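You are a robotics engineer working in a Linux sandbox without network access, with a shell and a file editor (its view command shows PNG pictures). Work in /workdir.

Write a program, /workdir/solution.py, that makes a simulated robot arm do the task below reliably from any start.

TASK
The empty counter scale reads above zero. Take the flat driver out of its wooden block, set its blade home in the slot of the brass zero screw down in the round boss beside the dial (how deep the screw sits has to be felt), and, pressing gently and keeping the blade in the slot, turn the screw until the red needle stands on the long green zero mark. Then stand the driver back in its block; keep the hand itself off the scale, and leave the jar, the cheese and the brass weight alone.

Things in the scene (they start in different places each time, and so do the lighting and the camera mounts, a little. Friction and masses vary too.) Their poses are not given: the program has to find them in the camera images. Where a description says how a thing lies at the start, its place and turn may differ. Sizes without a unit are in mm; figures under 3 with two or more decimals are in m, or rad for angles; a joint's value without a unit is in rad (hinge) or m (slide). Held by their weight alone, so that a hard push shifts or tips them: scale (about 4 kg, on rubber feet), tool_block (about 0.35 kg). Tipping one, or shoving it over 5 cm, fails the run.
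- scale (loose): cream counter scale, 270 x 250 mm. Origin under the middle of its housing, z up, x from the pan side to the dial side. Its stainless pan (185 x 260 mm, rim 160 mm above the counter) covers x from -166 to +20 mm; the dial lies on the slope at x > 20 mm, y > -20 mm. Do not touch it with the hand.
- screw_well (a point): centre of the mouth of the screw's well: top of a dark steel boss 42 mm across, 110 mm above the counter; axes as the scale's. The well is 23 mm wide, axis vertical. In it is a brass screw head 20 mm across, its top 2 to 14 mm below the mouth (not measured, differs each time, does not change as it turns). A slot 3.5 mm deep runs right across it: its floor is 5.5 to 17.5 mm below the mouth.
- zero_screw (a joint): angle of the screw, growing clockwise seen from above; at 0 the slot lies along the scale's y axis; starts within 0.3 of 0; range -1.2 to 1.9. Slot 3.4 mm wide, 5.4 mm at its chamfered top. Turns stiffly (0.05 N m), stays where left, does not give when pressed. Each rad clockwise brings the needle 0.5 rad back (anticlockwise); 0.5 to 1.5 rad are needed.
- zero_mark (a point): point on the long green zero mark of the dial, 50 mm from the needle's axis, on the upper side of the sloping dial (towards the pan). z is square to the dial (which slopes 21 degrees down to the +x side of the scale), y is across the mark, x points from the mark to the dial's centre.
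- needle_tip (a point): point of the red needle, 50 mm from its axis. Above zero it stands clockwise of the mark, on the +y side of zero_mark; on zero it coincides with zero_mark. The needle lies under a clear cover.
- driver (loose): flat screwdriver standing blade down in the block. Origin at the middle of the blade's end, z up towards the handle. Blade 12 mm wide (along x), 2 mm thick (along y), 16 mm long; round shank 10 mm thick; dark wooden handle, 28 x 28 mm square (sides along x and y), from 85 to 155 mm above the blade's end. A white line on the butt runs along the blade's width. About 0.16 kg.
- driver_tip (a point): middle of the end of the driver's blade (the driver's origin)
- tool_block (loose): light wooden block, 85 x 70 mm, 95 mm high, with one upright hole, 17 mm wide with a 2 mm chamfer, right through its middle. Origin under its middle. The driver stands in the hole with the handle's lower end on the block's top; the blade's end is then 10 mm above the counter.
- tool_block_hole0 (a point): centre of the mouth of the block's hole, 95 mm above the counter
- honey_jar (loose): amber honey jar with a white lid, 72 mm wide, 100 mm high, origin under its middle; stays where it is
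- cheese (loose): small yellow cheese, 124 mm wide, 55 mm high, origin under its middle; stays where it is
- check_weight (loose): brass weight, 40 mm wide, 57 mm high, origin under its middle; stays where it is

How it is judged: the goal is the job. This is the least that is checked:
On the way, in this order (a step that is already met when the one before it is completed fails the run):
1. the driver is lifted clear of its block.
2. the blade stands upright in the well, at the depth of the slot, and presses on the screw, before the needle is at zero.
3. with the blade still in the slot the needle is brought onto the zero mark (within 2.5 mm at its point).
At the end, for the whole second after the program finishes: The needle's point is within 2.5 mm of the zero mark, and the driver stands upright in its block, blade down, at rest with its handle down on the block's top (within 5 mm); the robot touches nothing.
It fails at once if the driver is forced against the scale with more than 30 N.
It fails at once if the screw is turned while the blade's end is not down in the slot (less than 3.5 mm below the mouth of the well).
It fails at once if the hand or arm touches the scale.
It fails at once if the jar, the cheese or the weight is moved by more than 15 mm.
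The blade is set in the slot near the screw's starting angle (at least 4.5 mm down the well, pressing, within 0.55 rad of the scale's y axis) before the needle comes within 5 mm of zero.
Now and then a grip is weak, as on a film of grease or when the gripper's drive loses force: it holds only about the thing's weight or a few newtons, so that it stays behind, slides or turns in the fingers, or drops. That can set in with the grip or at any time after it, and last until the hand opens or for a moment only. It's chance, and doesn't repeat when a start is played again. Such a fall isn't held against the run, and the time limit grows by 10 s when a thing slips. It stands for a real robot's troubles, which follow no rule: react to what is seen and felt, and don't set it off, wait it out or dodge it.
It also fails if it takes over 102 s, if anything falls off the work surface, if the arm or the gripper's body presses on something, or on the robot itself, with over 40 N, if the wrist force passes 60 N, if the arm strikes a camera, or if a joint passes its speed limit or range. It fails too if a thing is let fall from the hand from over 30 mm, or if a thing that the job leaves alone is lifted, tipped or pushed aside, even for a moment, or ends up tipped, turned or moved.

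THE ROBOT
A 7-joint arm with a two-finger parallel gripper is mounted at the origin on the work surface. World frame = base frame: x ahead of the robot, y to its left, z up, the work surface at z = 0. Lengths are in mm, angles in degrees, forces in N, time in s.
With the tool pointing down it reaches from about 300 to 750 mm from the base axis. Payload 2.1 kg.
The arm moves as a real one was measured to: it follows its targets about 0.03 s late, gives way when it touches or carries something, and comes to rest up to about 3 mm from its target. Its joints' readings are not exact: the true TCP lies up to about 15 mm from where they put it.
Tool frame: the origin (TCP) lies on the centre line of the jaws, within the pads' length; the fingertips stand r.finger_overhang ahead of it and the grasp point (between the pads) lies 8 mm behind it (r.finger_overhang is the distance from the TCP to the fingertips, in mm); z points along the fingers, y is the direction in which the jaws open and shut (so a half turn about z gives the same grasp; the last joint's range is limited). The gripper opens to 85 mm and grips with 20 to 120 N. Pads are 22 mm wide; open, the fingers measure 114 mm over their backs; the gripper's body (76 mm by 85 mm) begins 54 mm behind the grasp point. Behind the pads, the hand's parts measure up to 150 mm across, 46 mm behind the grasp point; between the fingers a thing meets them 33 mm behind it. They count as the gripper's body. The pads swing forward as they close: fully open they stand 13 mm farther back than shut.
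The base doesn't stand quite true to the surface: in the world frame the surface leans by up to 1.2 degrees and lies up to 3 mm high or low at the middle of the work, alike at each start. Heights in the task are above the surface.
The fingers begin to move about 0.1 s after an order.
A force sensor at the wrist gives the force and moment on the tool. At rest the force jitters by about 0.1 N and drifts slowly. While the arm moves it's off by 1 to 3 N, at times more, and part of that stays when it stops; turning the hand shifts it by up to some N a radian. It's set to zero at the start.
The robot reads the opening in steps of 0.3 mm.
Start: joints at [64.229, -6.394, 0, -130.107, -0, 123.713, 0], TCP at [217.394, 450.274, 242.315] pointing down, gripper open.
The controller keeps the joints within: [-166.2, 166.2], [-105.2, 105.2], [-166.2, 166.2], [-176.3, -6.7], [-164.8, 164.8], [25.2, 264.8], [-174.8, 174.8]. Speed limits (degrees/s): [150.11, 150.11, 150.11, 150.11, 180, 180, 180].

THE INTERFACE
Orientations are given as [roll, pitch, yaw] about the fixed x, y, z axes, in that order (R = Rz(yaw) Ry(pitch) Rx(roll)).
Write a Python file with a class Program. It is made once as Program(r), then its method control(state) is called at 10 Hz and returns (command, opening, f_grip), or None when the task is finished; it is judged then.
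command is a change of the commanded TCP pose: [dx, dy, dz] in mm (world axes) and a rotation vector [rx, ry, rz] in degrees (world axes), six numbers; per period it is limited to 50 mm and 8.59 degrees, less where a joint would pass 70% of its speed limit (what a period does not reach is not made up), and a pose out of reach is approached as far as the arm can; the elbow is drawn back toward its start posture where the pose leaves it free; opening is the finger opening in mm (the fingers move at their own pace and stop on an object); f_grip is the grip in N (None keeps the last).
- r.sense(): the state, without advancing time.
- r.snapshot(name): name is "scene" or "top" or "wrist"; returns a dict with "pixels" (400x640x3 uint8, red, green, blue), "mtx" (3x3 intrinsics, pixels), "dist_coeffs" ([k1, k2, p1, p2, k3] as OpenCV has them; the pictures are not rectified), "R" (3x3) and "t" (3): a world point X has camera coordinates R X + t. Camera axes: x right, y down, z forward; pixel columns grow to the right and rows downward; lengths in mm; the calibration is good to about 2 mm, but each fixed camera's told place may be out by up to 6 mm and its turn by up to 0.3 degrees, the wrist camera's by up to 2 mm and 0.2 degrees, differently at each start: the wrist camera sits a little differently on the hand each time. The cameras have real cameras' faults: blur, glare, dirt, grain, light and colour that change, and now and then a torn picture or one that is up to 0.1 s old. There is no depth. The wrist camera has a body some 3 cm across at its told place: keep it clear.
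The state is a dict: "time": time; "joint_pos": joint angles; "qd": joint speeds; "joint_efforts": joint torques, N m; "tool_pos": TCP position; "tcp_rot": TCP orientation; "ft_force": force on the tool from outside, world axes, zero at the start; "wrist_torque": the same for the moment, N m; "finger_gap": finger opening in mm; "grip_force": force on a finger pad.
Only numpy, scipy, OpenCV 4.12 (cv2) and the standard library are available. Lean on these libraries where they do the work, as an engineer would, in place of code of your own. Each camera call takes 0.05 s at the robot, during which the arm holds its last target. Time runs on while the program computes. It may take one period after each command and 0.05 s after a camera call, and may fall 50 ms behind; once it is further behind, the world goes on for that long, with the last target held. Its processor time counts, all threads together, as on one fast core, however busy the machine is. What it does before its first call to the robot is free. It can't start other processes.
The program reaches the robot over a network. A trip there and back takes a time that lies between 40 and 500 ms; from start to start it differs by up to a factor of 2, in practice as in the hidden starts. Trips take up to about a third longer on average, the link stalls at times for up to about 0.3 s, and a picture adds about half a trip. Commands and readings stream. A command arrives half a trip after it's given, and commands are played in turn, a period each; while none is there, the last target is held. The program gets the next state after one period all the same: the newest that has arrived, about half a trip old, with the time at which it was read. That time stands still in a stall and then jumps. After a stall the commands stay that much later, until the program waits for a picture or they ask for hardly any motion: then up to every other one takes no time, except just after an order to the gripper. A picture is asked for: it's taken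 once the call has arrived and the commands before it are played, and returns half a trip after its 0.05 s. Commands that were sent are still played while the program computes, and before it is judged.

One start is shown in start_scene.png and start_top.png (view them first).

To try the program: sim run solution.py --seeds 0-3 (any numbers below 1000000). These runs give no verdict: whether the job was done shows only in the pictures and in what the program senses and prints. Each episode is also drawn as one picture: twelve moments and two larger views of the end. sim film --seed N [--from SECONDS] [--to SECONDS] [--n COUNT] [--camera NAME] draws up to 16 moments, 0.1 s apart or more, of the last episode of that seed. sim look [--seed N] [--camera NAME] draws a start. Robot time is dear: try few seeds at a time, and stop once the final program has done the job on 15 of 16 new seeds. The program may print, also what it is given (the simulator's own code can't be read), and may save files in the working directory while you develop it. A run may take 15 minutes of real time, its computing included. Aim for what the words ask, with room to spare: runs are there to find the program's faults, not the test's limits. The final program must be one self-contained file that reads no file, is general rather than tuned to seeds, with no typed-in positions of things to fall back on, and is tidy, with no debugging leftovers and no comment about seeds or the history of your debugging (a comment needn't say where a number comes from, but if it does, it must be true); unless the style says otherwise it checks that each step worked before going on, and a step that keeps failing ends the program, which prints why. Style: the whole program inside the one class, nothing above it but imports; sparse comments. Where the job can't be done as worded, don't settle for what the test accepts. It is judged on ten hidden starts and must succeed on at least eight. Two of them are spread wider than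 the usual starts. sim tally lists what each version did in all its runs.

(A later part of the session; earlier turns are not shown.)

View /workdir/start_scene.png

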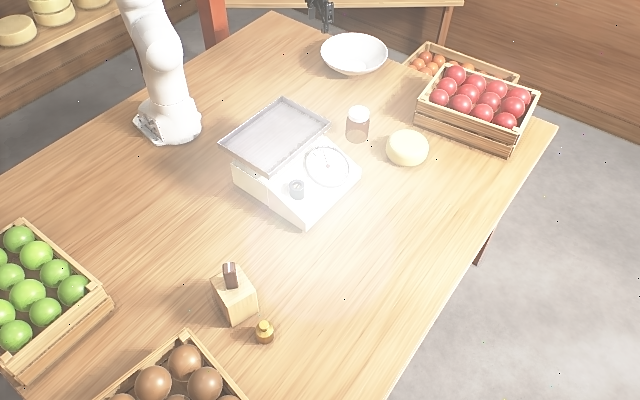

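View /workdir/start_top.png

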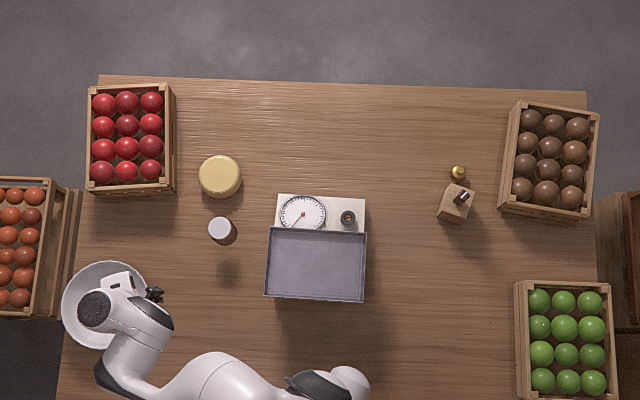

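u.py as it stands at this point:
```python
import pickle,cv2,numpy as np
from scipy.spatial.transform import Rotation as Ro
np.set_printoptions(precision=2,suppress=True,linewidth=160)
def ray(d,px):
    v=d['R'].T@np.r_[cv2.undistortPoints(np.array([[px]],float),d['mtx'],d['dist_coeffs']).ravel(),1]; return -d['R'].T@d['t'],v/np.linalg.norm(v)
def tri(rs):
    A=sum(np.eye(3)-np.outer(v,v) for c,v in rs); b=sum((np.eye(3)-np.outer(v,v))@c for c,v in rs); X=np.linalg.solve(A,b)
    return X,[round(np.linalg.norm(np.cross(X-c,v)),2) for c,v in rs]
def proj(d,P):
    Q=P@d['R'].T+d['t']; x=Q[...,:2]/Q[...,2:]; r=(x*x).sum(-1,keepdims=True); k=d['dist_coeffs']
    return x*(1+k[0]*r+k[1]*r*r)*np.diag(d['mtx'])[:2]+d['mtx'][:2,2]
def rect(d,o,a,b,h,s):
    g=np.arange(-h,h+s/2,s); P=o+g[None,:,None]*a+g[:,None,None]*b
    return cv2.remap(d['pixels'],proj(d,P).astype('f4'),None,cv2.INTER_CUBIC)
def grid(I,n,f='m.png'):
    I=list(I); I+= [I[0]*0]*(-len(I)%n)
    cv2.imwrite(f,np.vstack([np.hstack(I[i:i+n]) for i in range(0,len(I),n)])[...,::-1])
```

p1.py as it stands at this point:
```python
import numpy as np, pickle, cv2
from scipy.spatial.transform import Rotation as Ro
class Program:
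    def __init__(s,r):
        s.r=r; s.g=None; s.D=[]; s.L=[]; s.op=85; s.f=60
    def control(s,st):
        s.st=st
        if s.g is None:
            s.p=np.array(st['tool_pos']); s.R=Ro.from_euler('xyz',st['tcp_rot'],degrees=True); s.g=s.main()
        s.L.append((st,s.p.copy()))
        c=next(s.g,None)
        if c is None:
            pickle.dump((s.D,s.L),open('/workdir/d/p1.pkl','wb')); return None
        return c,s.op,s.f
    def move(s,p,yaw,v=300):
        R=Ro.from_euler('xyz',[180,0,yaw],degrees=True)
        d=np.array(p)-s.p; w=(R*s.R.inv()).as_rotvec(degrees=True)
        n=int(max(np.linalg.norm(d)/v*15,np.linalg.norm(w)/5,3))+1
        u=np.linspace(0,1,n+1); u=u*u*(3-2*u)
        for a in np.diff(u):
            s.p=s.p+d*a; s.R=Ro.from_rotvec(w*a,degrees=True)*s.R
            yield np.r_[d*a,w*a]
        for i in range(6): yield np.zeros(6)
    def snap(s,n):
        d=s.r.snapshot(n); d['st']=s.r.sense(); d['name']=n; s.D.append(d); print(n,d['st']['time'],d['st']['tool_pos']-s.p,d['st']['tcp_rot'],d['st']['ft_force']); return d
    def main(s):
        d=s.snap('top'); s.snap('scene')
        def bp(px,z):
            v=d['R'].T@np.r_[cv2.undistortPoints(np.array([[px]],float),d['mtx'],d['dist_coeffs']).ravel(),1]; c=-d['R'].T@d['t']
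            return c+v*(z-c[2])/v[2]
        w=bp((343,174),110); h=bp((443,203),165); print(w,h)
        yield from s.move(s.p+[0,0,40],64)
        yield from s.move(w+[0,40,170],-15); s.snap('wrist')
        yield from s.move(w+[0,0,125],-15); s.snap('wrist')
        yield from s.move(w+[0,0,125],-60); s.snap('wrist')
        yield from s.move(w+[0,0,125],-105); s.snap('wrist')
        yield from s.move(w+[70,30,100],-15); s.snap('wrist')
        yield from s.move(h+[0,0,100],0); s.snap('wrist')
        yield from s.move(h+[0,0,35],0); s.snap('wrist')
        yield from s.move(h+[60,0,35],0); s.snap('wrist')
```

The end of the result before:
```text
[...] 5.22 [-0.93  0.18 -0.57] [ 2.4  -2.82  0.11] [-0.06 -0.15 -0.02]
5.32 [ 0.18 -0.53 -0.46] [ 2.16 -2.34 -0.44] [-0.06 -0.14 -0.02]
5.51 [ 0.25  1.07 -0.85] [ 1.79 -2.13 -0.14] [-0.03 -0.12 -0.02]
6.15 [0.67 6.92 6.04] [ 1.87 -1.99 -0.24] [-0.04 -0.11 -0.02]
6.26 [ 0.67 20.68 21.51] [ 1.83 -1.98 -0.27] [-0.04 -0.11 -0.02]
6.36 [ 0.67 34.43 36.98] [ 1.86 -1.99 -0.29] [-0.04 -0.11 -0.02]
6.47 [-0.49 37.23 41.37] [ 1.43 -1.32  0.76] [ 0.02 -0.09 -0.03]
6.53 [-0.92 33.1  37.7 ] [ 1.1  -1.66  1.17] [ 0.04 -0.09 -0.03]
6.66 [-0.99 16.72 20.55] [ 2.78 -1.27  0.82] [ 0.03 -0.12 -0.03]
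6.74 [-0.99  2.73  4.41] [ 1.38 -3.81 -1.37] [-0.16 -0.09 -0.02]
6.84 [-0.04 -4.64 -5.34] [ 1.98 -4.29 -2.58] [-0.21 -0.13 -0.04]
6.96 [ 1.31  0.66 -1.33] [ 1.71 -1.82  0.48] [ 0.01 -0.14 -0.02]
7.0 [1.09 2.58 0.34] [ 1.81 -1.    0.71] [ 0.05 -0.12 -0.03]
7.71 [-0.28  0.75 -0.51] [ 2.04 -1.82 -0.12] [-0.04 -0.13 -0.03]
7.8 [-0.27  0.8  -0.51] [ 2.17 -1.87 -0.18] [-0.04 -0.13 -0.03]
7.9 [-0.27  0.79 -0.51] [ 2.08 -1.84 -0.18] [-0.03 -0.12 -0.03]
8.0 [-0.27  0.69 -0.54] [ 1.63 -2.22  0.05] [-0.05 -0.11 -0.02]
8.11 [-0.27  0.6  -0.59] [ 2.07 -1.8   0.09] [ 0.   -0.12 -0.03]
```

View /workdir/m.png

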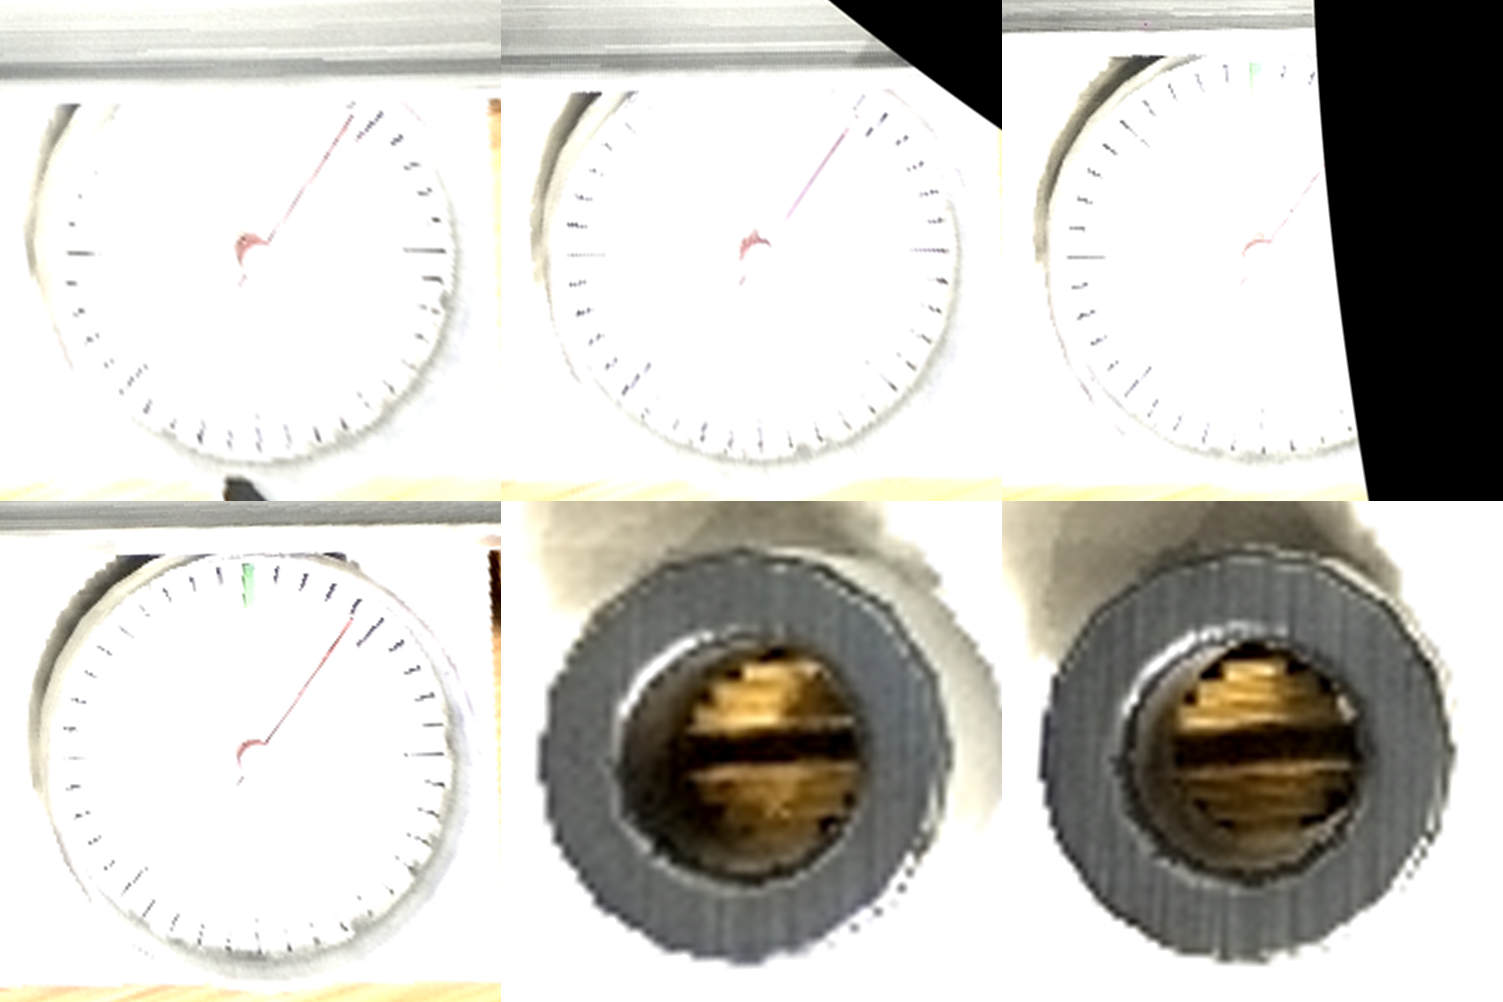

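```bash
cd /workdir; cat > c.py <<'E'
from u import *
import time
STEP=4.
X,Y=np.meshgrid(np.arange(150,900,STEP),np.arange(-620,620,STEP),indexing='ij')
def lay(d,f,z):
    return cv2.remap(f,proj(d,np.dstack([X,Y,X*0+z])).astype('f4'),None,cv2.INTER_LINEAR,borderMode=cv2.BORDER_REPLICATE)
def coarse(V):
    F=[]
    for d in V:
        im=cv2.GaussianBlur(cv2.medianBlur(d['pixels'],3).astype('f4'),(0,0),.7)
        g=np.log(im[...,:2].mean(2)+10); c=(im[...,0]-im[...,2])/(im[...,0]+im[...,2]+10)
        dark=cv2.morphologyEx(g,cv2.MORPH_BLACKHAT,cv2.getStructuringElement(cv2.MORPH_ELLIPSE,(23,23)))
        wood=np.median(lay(d,c,0))
        F.append((d,np.minimum(dark,1),np.clip(1-c/wood,0,1)))
    pan=sum(lay(d,n,158) for d,k,n in F)/2; face=sum(lay(d,n,85) for d,k,n in F)/2
    boss=sum(lay(d,k,103) for d,k,n in F)/2
    g=np.arange(-70,71)*STEP; a,b=np.meshgrid(g,g,indexing='ij')
    best=[]
    for yaw in np.radians(np.arange(-60,61,4)):
        x=a*np.cos(yaw)+b*np.sin(yaw)+78; y=-a*np.sin(yaw)+b*np.cos(yaw)-72
        r=np.hypot(a,b)
        inside=(abs(x+73)<93)&(abs(y)<130); rim=(abs(x+73)<118)&(abs(y)<155)&~inside&(x<0)
        front=(abs(x-85)<50)&(abs(y)<125); ahead=(abs(x-160)<15)&(abs(y)<125)
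        k=lambda p,n:(p/p.sum()-n/n.sum()).astype('f4')
        s=cv2.filter2D(pan,-1,k(inside,rim))+.5*cv2.filter2D(face,-1,k(front,ahead))+cv2.filter2D(boss,-1,k(r<18,(r>26)&(r<38)))
        i=np.unravel_index(s.argmax(),s.shape); best.append((s[i],X[i],Y[i],yaw))
    s,wx,wy,yaw=max(best)
    col=[cv2.GaussianBlur(np.mean([lay(d,k,z) for z in (110,125,140,155)],0),(0,0),1.2) for d,k,n in F]
    h=np.sqrt((col[0]+.03)*(col[1]+.03))
    x=(X-wx)*np.cos(yaw)+(Y-wy)*np.sin(yaw)+78; y=-(X-wx)*np.sin(yaw)+(Y-wy)*np.cos(yaw)-72
    R=np.hypot(X,Y)
    h[((abs(x+15)<165)&(abs(y)<145))|(R<300)|(R>800)]=0
    C=[]
    for n in range(3):
        i=np.unravel_index(h.argmax(),h.shape); C.append((X[i],Y[i],h[i])); h[np.hypot(X-X[i],Y-Y[i])<60]=0
    return (s,wx,wy,yaw),C
if __name__=='__main__':
  I=[]
  for i in range(20):
    D=pickle.load(open(f'd/s{i}.pkl','rb')); t=time.process_time()
    S,C=coarse([D['top'],D['scene']]); print(i,np.array(S),np.array(C).ravel(),round(time.process_time()-t,2))
    im=D['top']['pixels'].copy(); P=lambda *p:tuple(proj(D['top'],np.array(p,float)).round().astype(int))
    c,s=np.cos(S[3]),np.sin(S[3])
    cv2.circle(im,P(S[1],S[2],110),10,(255,0,0))
    cv2.polylines(im,[np.array([P(S[1]+(x-78)*c-(y+72)*s,S[2]+(x-78)*s+(y+72)*c,160) for x,y in[(20,130),(20,-130),(-166,-130),(-166,130)]])],True,(255,0,0))
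    for k,c in enumerate(C): cv2.circle(im,P(c[0],c[1],165),9,(0,255,0) if k==0 else (0,0,255))
    I.append(im[90:330,100:540])
  grid(I,4)
E
python3 c.py
```

View /workdir/m.png

```text
0 [  1.55 614.   -16.    -0.28] [ 514.   -288.      0.83  326.   -584.      0.66  610.    500.      0.56] 0.57
1 [  1.71 534.    -8.     0.21] [ 326.   -592.      0.64  266.   -588.      0.58  194.   -592.      0.58] 0.47
2 [  1.63 602.   -84.    -0.28] [ 534.   -264.      0.73  602.    508.      0.68  330.   -584.      0.66] 0.47
3 [  1.54 558.   -44.     0.  ] [ 582.   -404.      0.69  610.    484.      0.66  330.   -584.      0.6 ] 0.48
4 [  1.58 630.   -44.    -0.28] [ 606.    496.      0.63  326.   -584.      0.59  630.   -492.      0.57] 0.5
5 [  1.82 554.   -12.    -0.14] [ 426.    284.      0.61  326.   -592.      0.6   266.   -588.      0.57] 0.61
6 [  1.69 574.     0.    -0.07] [ 490.    316.      0.73  610.    492.      0.67  330.   -588.      0.53] 0.73
7 [  1.55 502.    28.    -0.21] [ 530.   -388.      0.71  330.   -584.      0.64  606.    500.      0.61] 0.49
8 [  1.68 598.   -40.     0.07] [ 410.    252.      0.73  618.    492.      0.57  322.   -584.      0.56] 0.48
9 [   1.77  598.   -112.      0.07] [ 550.    248.      0.8   334.   -584.      0.59  602.    508.      0.57] 0.48
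10 [   1.67  578.   -136.     -0.21] [ 322.   -576.      0.66  394.   -372.      0.6   194.   -580.      0.6 ] 0.49
11 [  1.08 494.   -52.    -0.28] [ 322.    416.      0.66  602.    488.      0.56  322.   -592.      0.52] 0.47
12 [  1.59 486.    64.    -0.21] [ 330.   -592.      0.78  270.   -588.      0.65  422.   -368.      0.58] 0.47
13 [  1.41 702.   -92.    -0.14] [ 514.   -272.      0.58  338.   -588.      0.54  150.   -588.      0.52] 0.47
14 [  1.9  626.    -8.     0.14] [ 586.    376.      0.73  334.   -580.      0.63  610.    492.      0.55] 0.49
15 [   1.68  562.   -132.     -0.28] [ 406.    256.      0.56  330.   -588.      0.55  610.    488.      0.52] 0.48
16 [  1.29 714.     4.    -0.14] [ 322.   -584.      0.61  258.   -580.      0.55  498.   -380.      0.54] 0.48
17 [   1.55  642.   -160.     -0.14] [ 610.    496.      0.6   378.    340.      0.59  318.   -584.      0.59] 0.48
18 [  1.62 634.    16.    -0.28] [ 334.   -584.      0.6   630.   -492.      0.53  618.    488.      0.52] 0.47
19 [   1.64  590.   -136.     -0.28] [ 522.    324.      0.76  338.   -584.      0.71  606.    500.      0.62] 0.47
```

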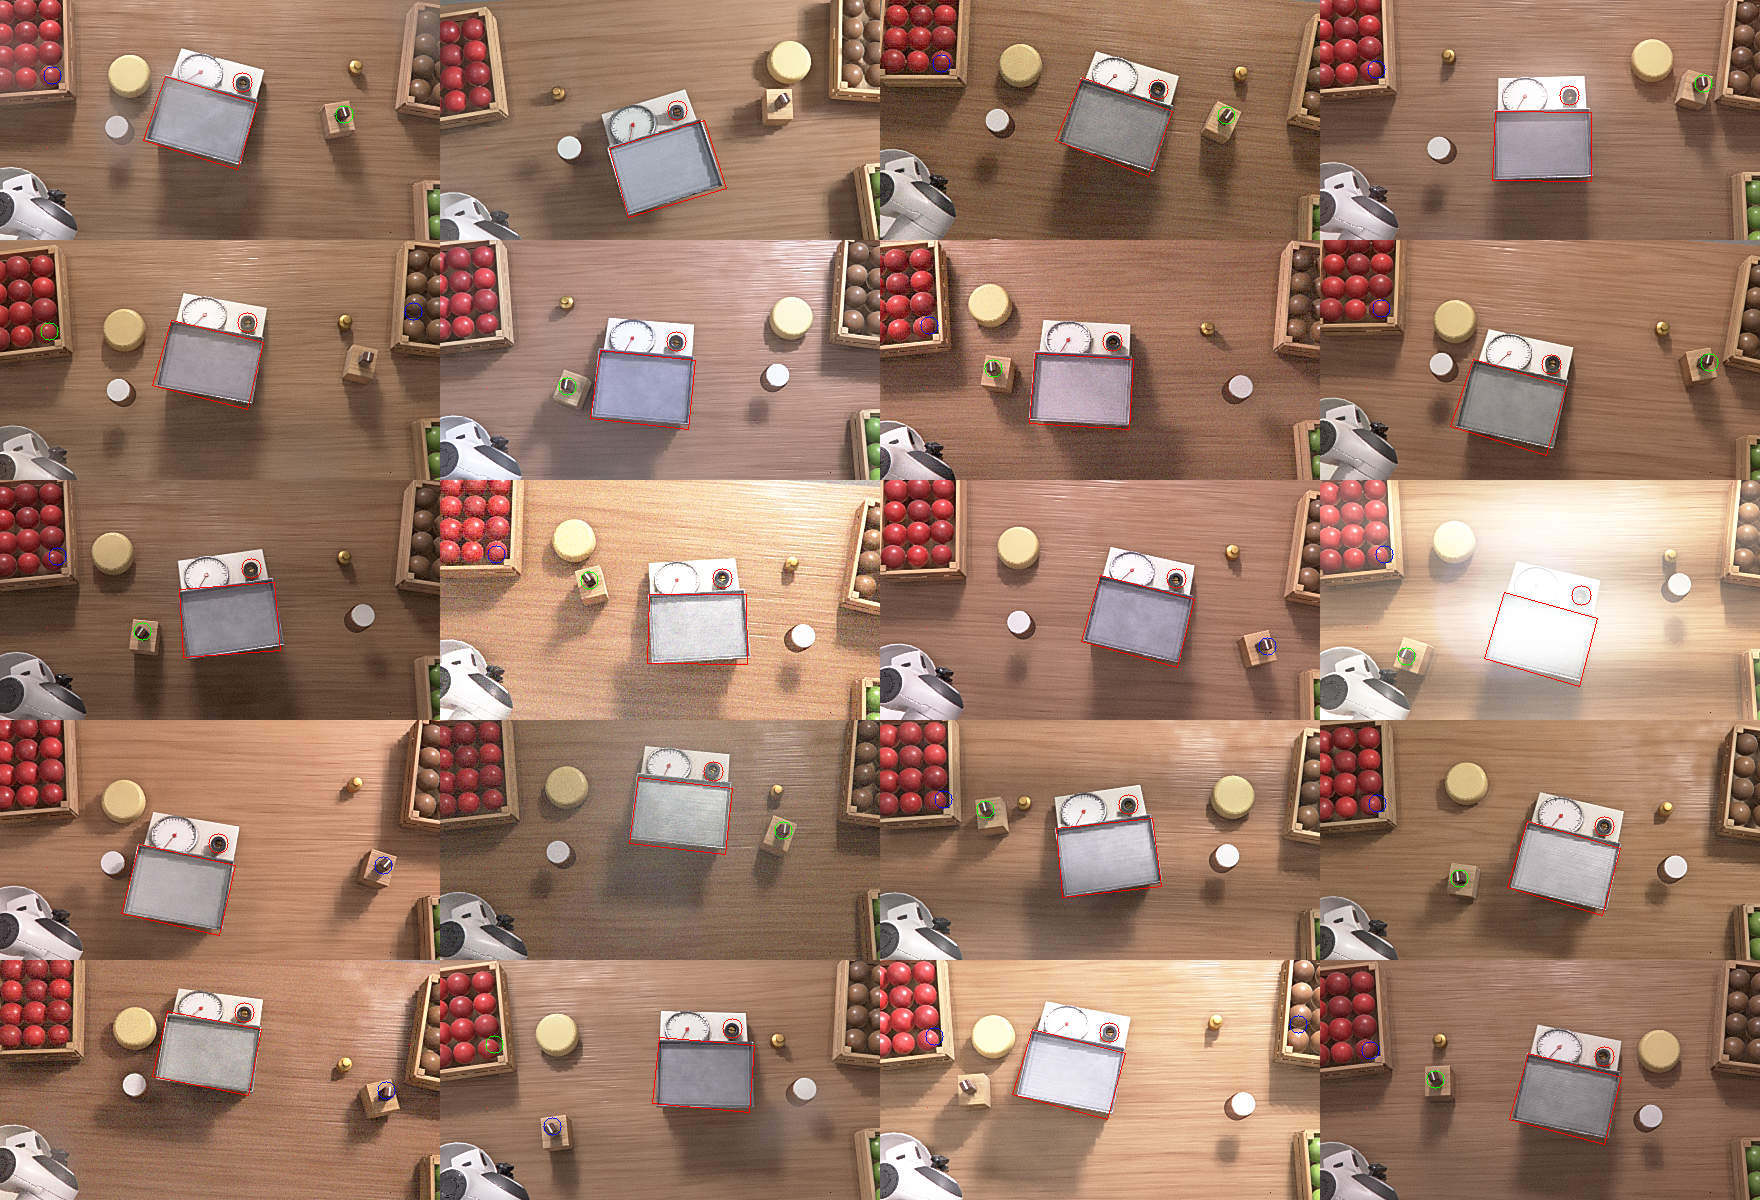

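```bash
cd /workdir; python3 - <<'E'
s=open('c.py').read()
s=s.replace("""    h=np.sqrt((col[0]+.03)*(col[1]+.03))
""","""    ring=((r>32)&(r<64))[50:-50,50:-50].astype('f4'); ring/=ring.sum()
    col=[np.maximum(c-RW*cv2.filter2D(c,-1,ring),0) for c in col]
    h=np.sqrt((col[0]+.03)*(col[1]+.03))
""").replace("STEP=4.","STEP=4.;RW=1.5").replace("im[...,:2].mean(2)","im[...,0]")
open('c.py','w').write(s)
E
python3 c.py
```

```text
0 [  1.54 614.   -16.    -0.28] [ 514.   -288.      0.71  326.   -584.      0.27  630.   -492.      0.23] 0.51
1 [  1.7  534.    -8.     0.21] [ 538.   -288.      0.34  630.   -492.      0.23  326.   -532.      0.21] 0.48
2 [  1.61 602.   -84.    -0.28] [ 534.   -264.      0.56  594.    532.      0.3   330.   -584.      0.26] 0.48
3 [  1.5 558.  -44.    0. ] [ 582.   -404.      0.49  610.    480.      0.27  214.    440.      0.25] 0.49
4 [  1.56 630.   -44.    -0.28] [ 502.   -368.      0.43  590.    540.      0.27  326.   -528.      0.27] 0.5
5 [  1.81 554.   -12.    -0.14] [ 422.    288.      0.38  534.   -320.      0.29  222.    436.      0.26] 0.49
6 [  1.69 574.     0.    -0.07] [ 490.    316.      0.57  578.   -504.      0.24  270.   -528.      0.23] 0.5
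7 [  1.55 502.    28.    -0.21] [ 530.   -388.      0.53  334.   -532.      0.28  274.   -524.      0.25] 0.52
8 [  1.67 598.   -40.     0.07] [ 410.    252.      0.56  322.   -580.      0.18  226.    436.      0.18] 0.48
9 [   1.75  598.   -112.      0.07] [ 550.    248.      0.58  218.    440.      0.26  334.   -532.      0.23] 0.49
10 [   1.65  578.   -136.     -0.21] [ 394.   -372.      0.46  630.   -488.      0.26  326.   -576.      0.26] 0.57
11 [  1.08 494.   -52.    -0.28] [ 326.    412.      0.41  326.   -536.      0.23  590.    540.      0.22] 0.59
12 [  1.58 486.    64.    -0.21] [ 422.   -368.      0.36  330.   -592.      0.34  202.   -504.      0.22] 0.62
13 [  1.4  702.   -92.    -0.14] [ 514.   -276.      0.41  218.    436.      0.33  338.   -532.      0.28] 0.63
14 [  1.89 626.    -8.     0.14] [ 586.    376.      0.49  218.    444.      0.34  334.   -580.      0.25] 0.53
15 [   1.67  562.   -132.     -0.28] [ 406.    256.      0.43  334.   -532.      0.22  270.   -528.      0.2 ] 0.49
16 [  1.27 714.     4.    -0.14] [ 502.   -384.      0.37  322.   -584.      0.23  262.   -528.      0.18] 0.53
17 [   1.54  642.   -160.     -0.14] [ 378.    340.      0.32  214.    440.      0.26  318.   -580.      0.19] 0.49
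18 [  1.6  634.    16.    -0.28] [ 482.    400.      0.3   334.   -532.      0.25  226.    444.      0.21] 0.51
19 [   1.63  590.   -136.     -0.28] [ 522.    324.      0.58  338.   -532.      0.32  214.    436.      0.26] 0.49
```

```bash
cd /workdir; python3 - <<'E'
c=open('c.py').read().split("if __name__")[0].replace("from u import *","")
u=open('u.py').read()
p=open('p1.py').read().split("    def main")[0].replace("'/workdir/d/p1.pkl'","f'/workdir/d/v_{s.h}.pkl'").replace("range(6): yield","range(3): yield").replace("print(n,d['st']['time'],d['st']['tool_pos']-s.p,d['st']['tcp_rot'],d['st']['ft_force']); ","")
open('p3.py','w').write(u+c+p+'''    def main(s):
        V=[s.snap('top'),s.snap('scene')]; s.h=int(abs(V[0]['t'].sum())*1000)
        S,C=coarse(V); s.D[0]['S']=S; s.D[0]['C']=C
        w=np.array([S[1],S[2],110]); a=S[3]; ey=np.array([-np.sin(a),np.cos(a),0]); a=np.degrees(a)
        yield from s.move(s.p+[0,0,20],64)
        yield from s.move(w+ey*150+[0,0,110],90+a,400); s.snap('wrist')
        yield from s.move(w+ey*85+[0,0,100],90+a); s.snap('wrist')
        h=np.array([C[0][0],C[0][1],165])
        yield from s.move(h+[0,0,55],0,400); s.snap('wrist')
        yield from s.move(h+[45,0,45],0); s.snap('wrist')
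''')
E
sim run p3.py --seeds 1-6 | grep -v picture; cat > v.py <<'E'
from u import *
ids=[l.split()[0] for l in open('d/ids.txt')]
def load(i): return pickle.load(open(f'd/v_{ids[i]}.pkl','rb'))[0]
E
python3 -c "
from v import *
I=[]
for i in range(1,7):
  D=load(i); I+=[D[2]['pixels'][40:400,170:510],D[3]['pixels'][40:400,170:510],D[4]['pixels'][40:400,250:470],D[5]['pixels'][40:400,250:470]]
cv2.imwrite('m.png',np.vstack([np.hstack(I[i:i+8]) for i in (0,8,16)])[...,::-1])"
```

View /workdir/m.png

```text
seed 1: ran (11.5 s, 0.4 s of it while the program computed)
  peaks (forces smoothed over 0.04 s; joint_speed as a share of its limit): {'wrist_N': 3.51, 'joint_speed': 0.44}
seed 2: ran (10.61 s, 0.34 s of it while the program computed)
  peaks (forces smoothed over 0.04 s; joint_speed as a share of its limit): {'wrist_N': 3.45, 'joint_speed': 0.32}
seed 3: ran (10.49 s, 0.36 s of it while the program computed)
  peaks (forces smoothed over 0.04 s; joint_speed as a share of its limit): {'wrist_N': 3.27, 'joint_speed': 0.36}
seed 4: ran (10.62 s, 0.52 s of it while the program computed)
  peaks (forces smoothed over 0.04 s; joint_speed as a share of its limit): {'wrist_N': 2.97, 'joint_speed': 0.29}
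seed 5: ran (10.26 s, 0.38 s of it while the program computed)
  peaks (forces smoothed over 0.04 s; joint_speed as a share of its limit): {'wrist_N': 3.29, 'joint_speed': 0.56}
seed 6: ran (10.55 s, 0.43 s of it while the program computed)
  peaks (forces smoothed over 0.04 s; joint_speed as a share of its limit): {'wrist_N': 3.25, 'joint_speed': 0.52}
6 run
```

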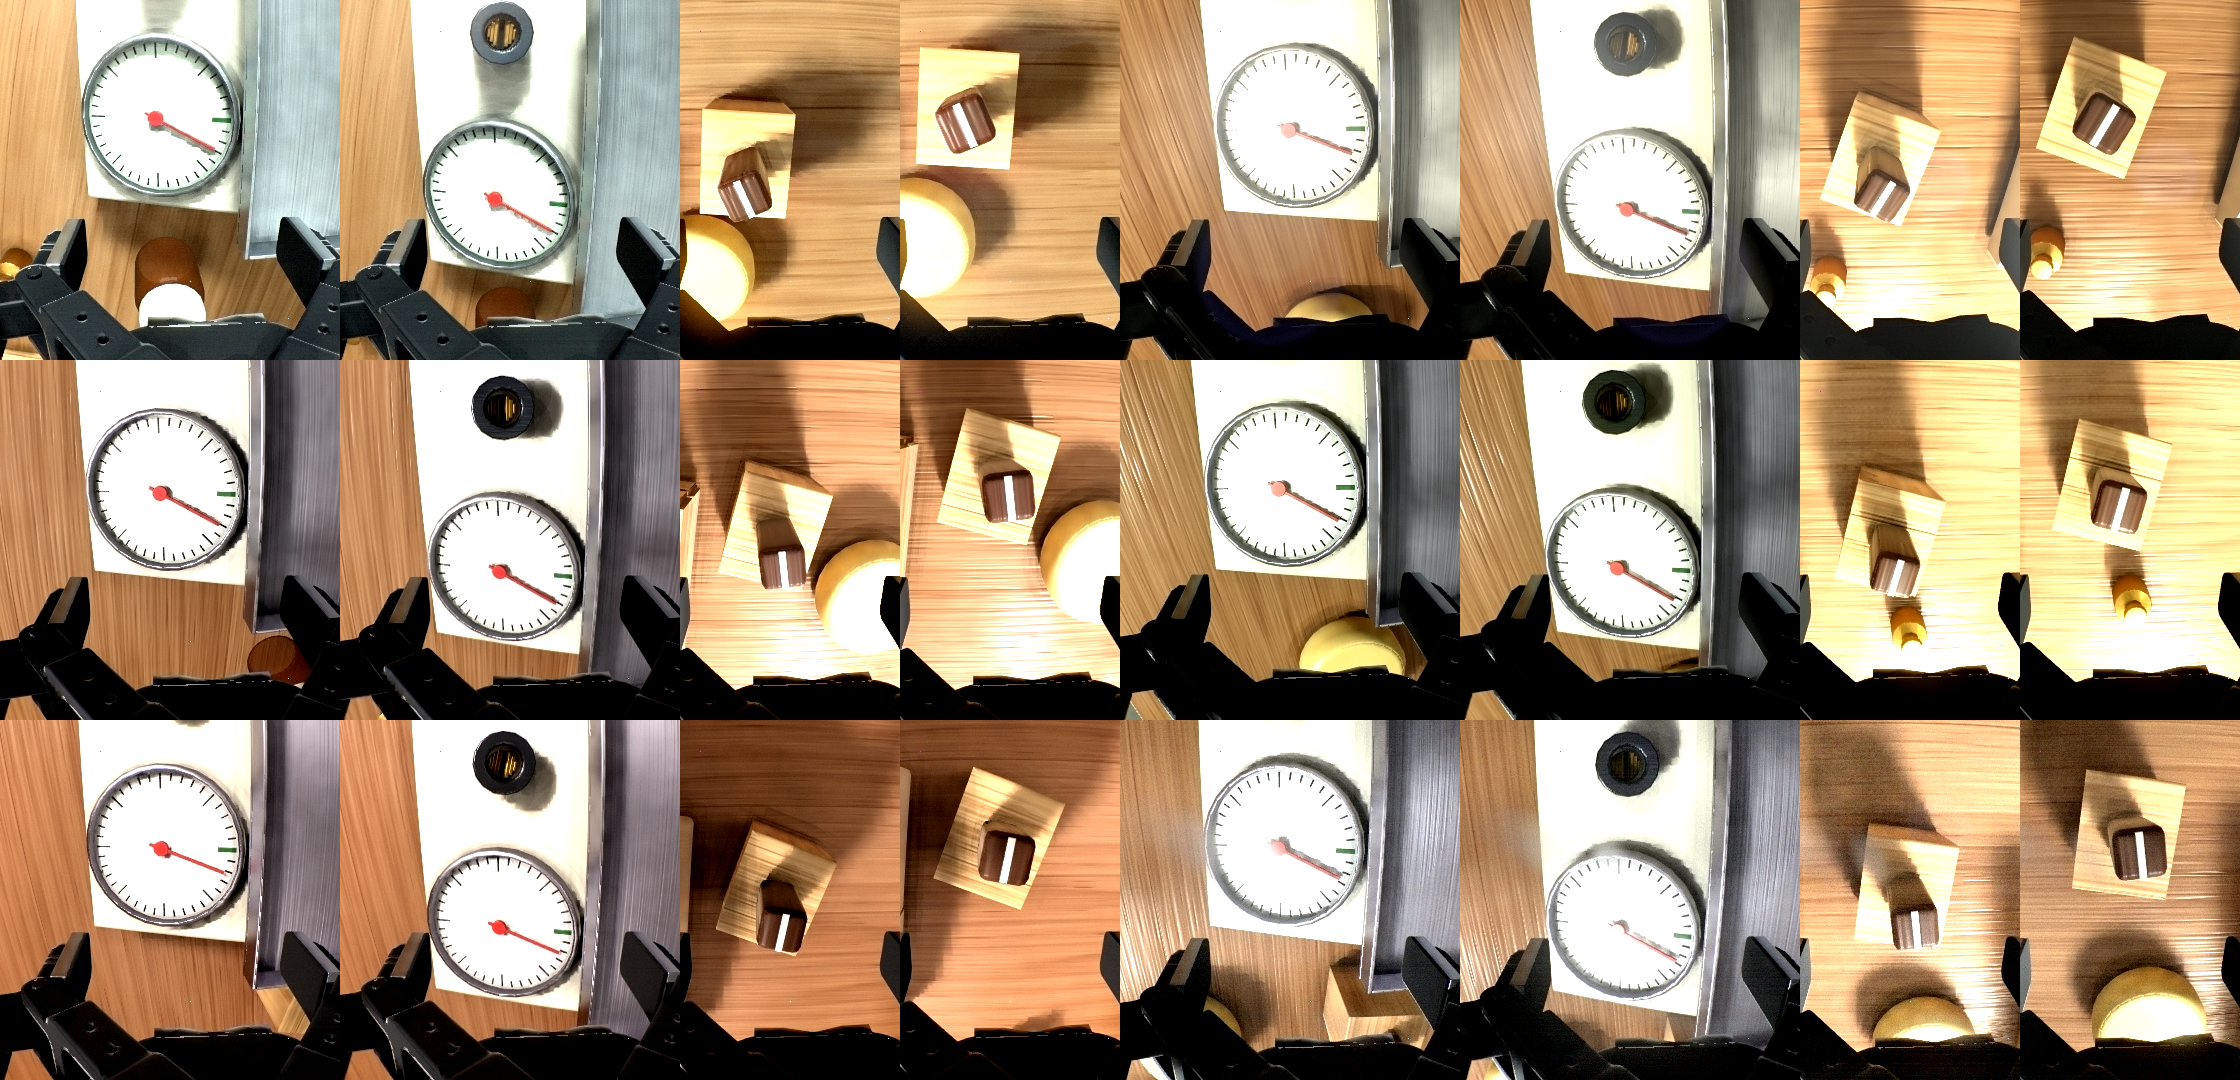

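```bash
cd /workdir; cat > det.py <<'E'
from v import *
from scipy import optimize, ndimage
def patch(d,o,a,b,h,s,img=None):
    g=np.arange(-round(h/s),round(h/s)+1)*s; P=o+g[:,None,None]*a+g[None,:,None]*b
    return cv2.remap(d['pixels'].astype('f4') if img is None else img,proj(d,P).astype('f4'),None,cv2.INTER_LINEAR,borderMode=cv2.BORDER_REPLICATE),g
def axes(yaw,slope=0):
    return Ro.from_euler('ZY',[yaw,slope],degrees=True).as_matrix().T
def peak(S):
    i,j=np.unravel_index(S[1:-1,1:-1].argmax(),(S.shape[0]-2,S.shape[1]-2)); i+=1;j+=1
    f=lambda a,b,c:np.clip((a-c)/(2*(a-2*b+c)-1e-12),-1,1)
    return i+f(*S[i-1:i+2,j]),j+f(*S[i,j-1:j+2]),S[i,j]
def dial(d,c,yaw,reach=18):
    for rr in (reach,4):
        ex,ey,n=axes(yaw,21)
        im,g=patch(d,c,ex,ey,58+rr,.5)
        gr=im.min(2); f=cv2.morphologyEx(gr,cv2.MORPH_BLACKHAT,np.ones((7,7)))
        f=np.sqrt(f)
        k=np.arange(-116,117)*.5; z=k[:,None]+1j*k[None,:]; w=np.exp(-((abs(z)-53)/3)**4); K=w*np.exp(40j*np.angle(z))/w.sum()
        S=cv2.matchTemplate(f,K.real.astype('f4'),cv2.TM_CCORR)+1j*cv2.matchTemplate(f,K.imag.astype('f4'),cv2.TM_CCORR)
        i,j,s=peak(abs(S))
        c=c+(i*.5-rr)*ex+(j*.5-rr)*ey
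        ph=np.degrees(np.angle(ndimage.map_coordinates(S,[[i],[j]],order=1)[0]))/40
    return c,ph,s
def boss(d,c,reach=20):
    ex,ey,ez=np.eye(3)
    im,g=patch(d,c,ex,ey,28+reach,1.)
    k=np.arange(-28,29); r=np.hypot(k[:,None],k[None,:])
    gr=im.mean(2)
    S=cv2.matchTemplate(gr,(r>21).astype('f4'),cv2.TM_CCOEFF_NORMED); i,j,s=peak(S); c=c+[i-reach,j-reach,0]
    gray=cv2.GaussianBlur(d['pixels'].astype('f4').mean(2),(0,0),.6)
    a=np.radians(np.arange(0,360,4)); U=np.c_[np.cos(a),np.sin(a),0*a]; rad=np.arange(16,26,.2)
    cam=-d['R'].T@d['t']; v=(c-cam)/(cam-c)[2]
    U=U[U@v>-.04]
    pr=cv2.remap(gray,proj(d,c+U[:,None]*rad[None,:,None]).astype('f4'),None,cv2.INTER_LINEAR)
    gd=ndimage.gaussian_filter1d(pr,2,order=1); P=U[:,:2]*rad[gd.argmax(1)][:,None]
    fit=optimize.least_squares(lambda p:np.linalg.norm(P-p[:2],axis=1)-p[2],[0,0,21],loss='cauchy',f_scale=.3)
    return c+np.r_[fit.x[:2],0],fit.x[2],s,np.mean(abs(fit.fun)<.6)
def hub(d,c,yaw):
    ex,ey,n=axes(yaw,21); im,g=patch(d,c,ex,ey,12,.25); f=im[...,0]-im[...,1]
    k=np.arange(-28,29)*.25; r=np.hypot(k[:,None],k[None,:])
    i,j,s=peak(cv2.matchTemplate(f,(r<5.5).astype('f4'),cv2.TM_CCOEFF_NORMED)); return c+(i*.25-5)*ex+(j*.25-5)*ey
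def cam(d): return -d['R'].T@d['t']
def rr(d,p): return cam(d),(p-cam(d))/np.linalg.norm(p-cam(d))
if __name__=='__main__':
  I=[]
  for i in range(1,7):
    D=load(i); S=D[0]['S']; yaw=np.degrees(S[3]); w=np.array([S[1],S[2],110]); ex,ey,ez=axes(yaw)
    w=boss(D[3],w)[0]
    c0=w+ey*124-ez*23
    for it in range(3):
        A=[dial(D[k],c0,yaw) for k in (2,3)]; c0=tri([rr(D[k],a[0]) for k,a in zip((2,3),A)])[0]; yaw+=A[0][1]
        B=[boss(D[k],w) for k in (2,3)]; w=tri([rr(D[k],a[0]) for k,a in zip((2,3),B)])[0]
    h=tri([rr(D[k],hub(D[k],c0,yaw)) for k in (2,3)])[0]
    print(i,round(yaw-np.degrees(S[3]),1),'w',w,np.array([b[1:] for b in B]).ravel(),'dial',axes(yaw)@(c0-w),np.array([a[1:] for a in A]).ravel(),'hub',axes(yaw,21)@(h-c0))
    ex,ey,n=axes(yaw,21)
    I+=[patch(D[3],c0,ex,ey,66,.33)[0],patch(D[3],w,*axes(yaw)[:2],25,.125)[0]]
  grid(I,4)
E
python3 det.py
```

View /workdir/m.png

```text
1 1.6 w [ 527.41  -55.45 -193.96] [24.31  0.56  0.44 22.01  0.47  0.24] dial [ 33.03 164.66 277.43] [0.   1.31 0.29 1.37] hub [-0.19  0.    3.54]
2 -4.1 w [607.66 -89.28  51.89] [16.17  0.51  0.78 19.9   0.61  0.38] dial [-15.33 133.39  34.08] [-0.    1.22  0.23  1.45] hub [-0.96 -0.5   5.26]
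3 3.1 w [568.31 -43.63  54.33] [16.56  0.49  0.7  19.9   0.66  0.4 ] dial [  5.23 132.68  31.06] [-0.    1.52  0.28  1.53] hub [-0.01  0.    3.64]
4 -4.1 w [644.56 -50.77  64.6 ] [16.06  0.54  0.82 19.59  0.66  0.45] dial [-16.06 130.31  21.77] [0.   1.52 0.27 1.63] hub [-0.44  0.16  3.78]
5 2.5 w [551.99  -6.49  74.97] [20.93  0.54  0.37 20.15  0.61  0.45] dial [ 15.8  124.07   9.69] [0.   1.58 0.26 1.54] hub [-0.03 -0.09  3.62]
6 1.3 w [578.24   0.24 102.44] [16.    0.66  0.96 21.85  0.78  0.97] dial [  7.94 127.98 -14.5 ] [-0.    1.24  0.28  1.09] hub [  6.86   2.56 -12.89]
[ WARN:0@3.051] global loadsave.cpp:1063 imwrite_ Unsupported depth image for selected encoder is fallbacked to CV_8U.
```

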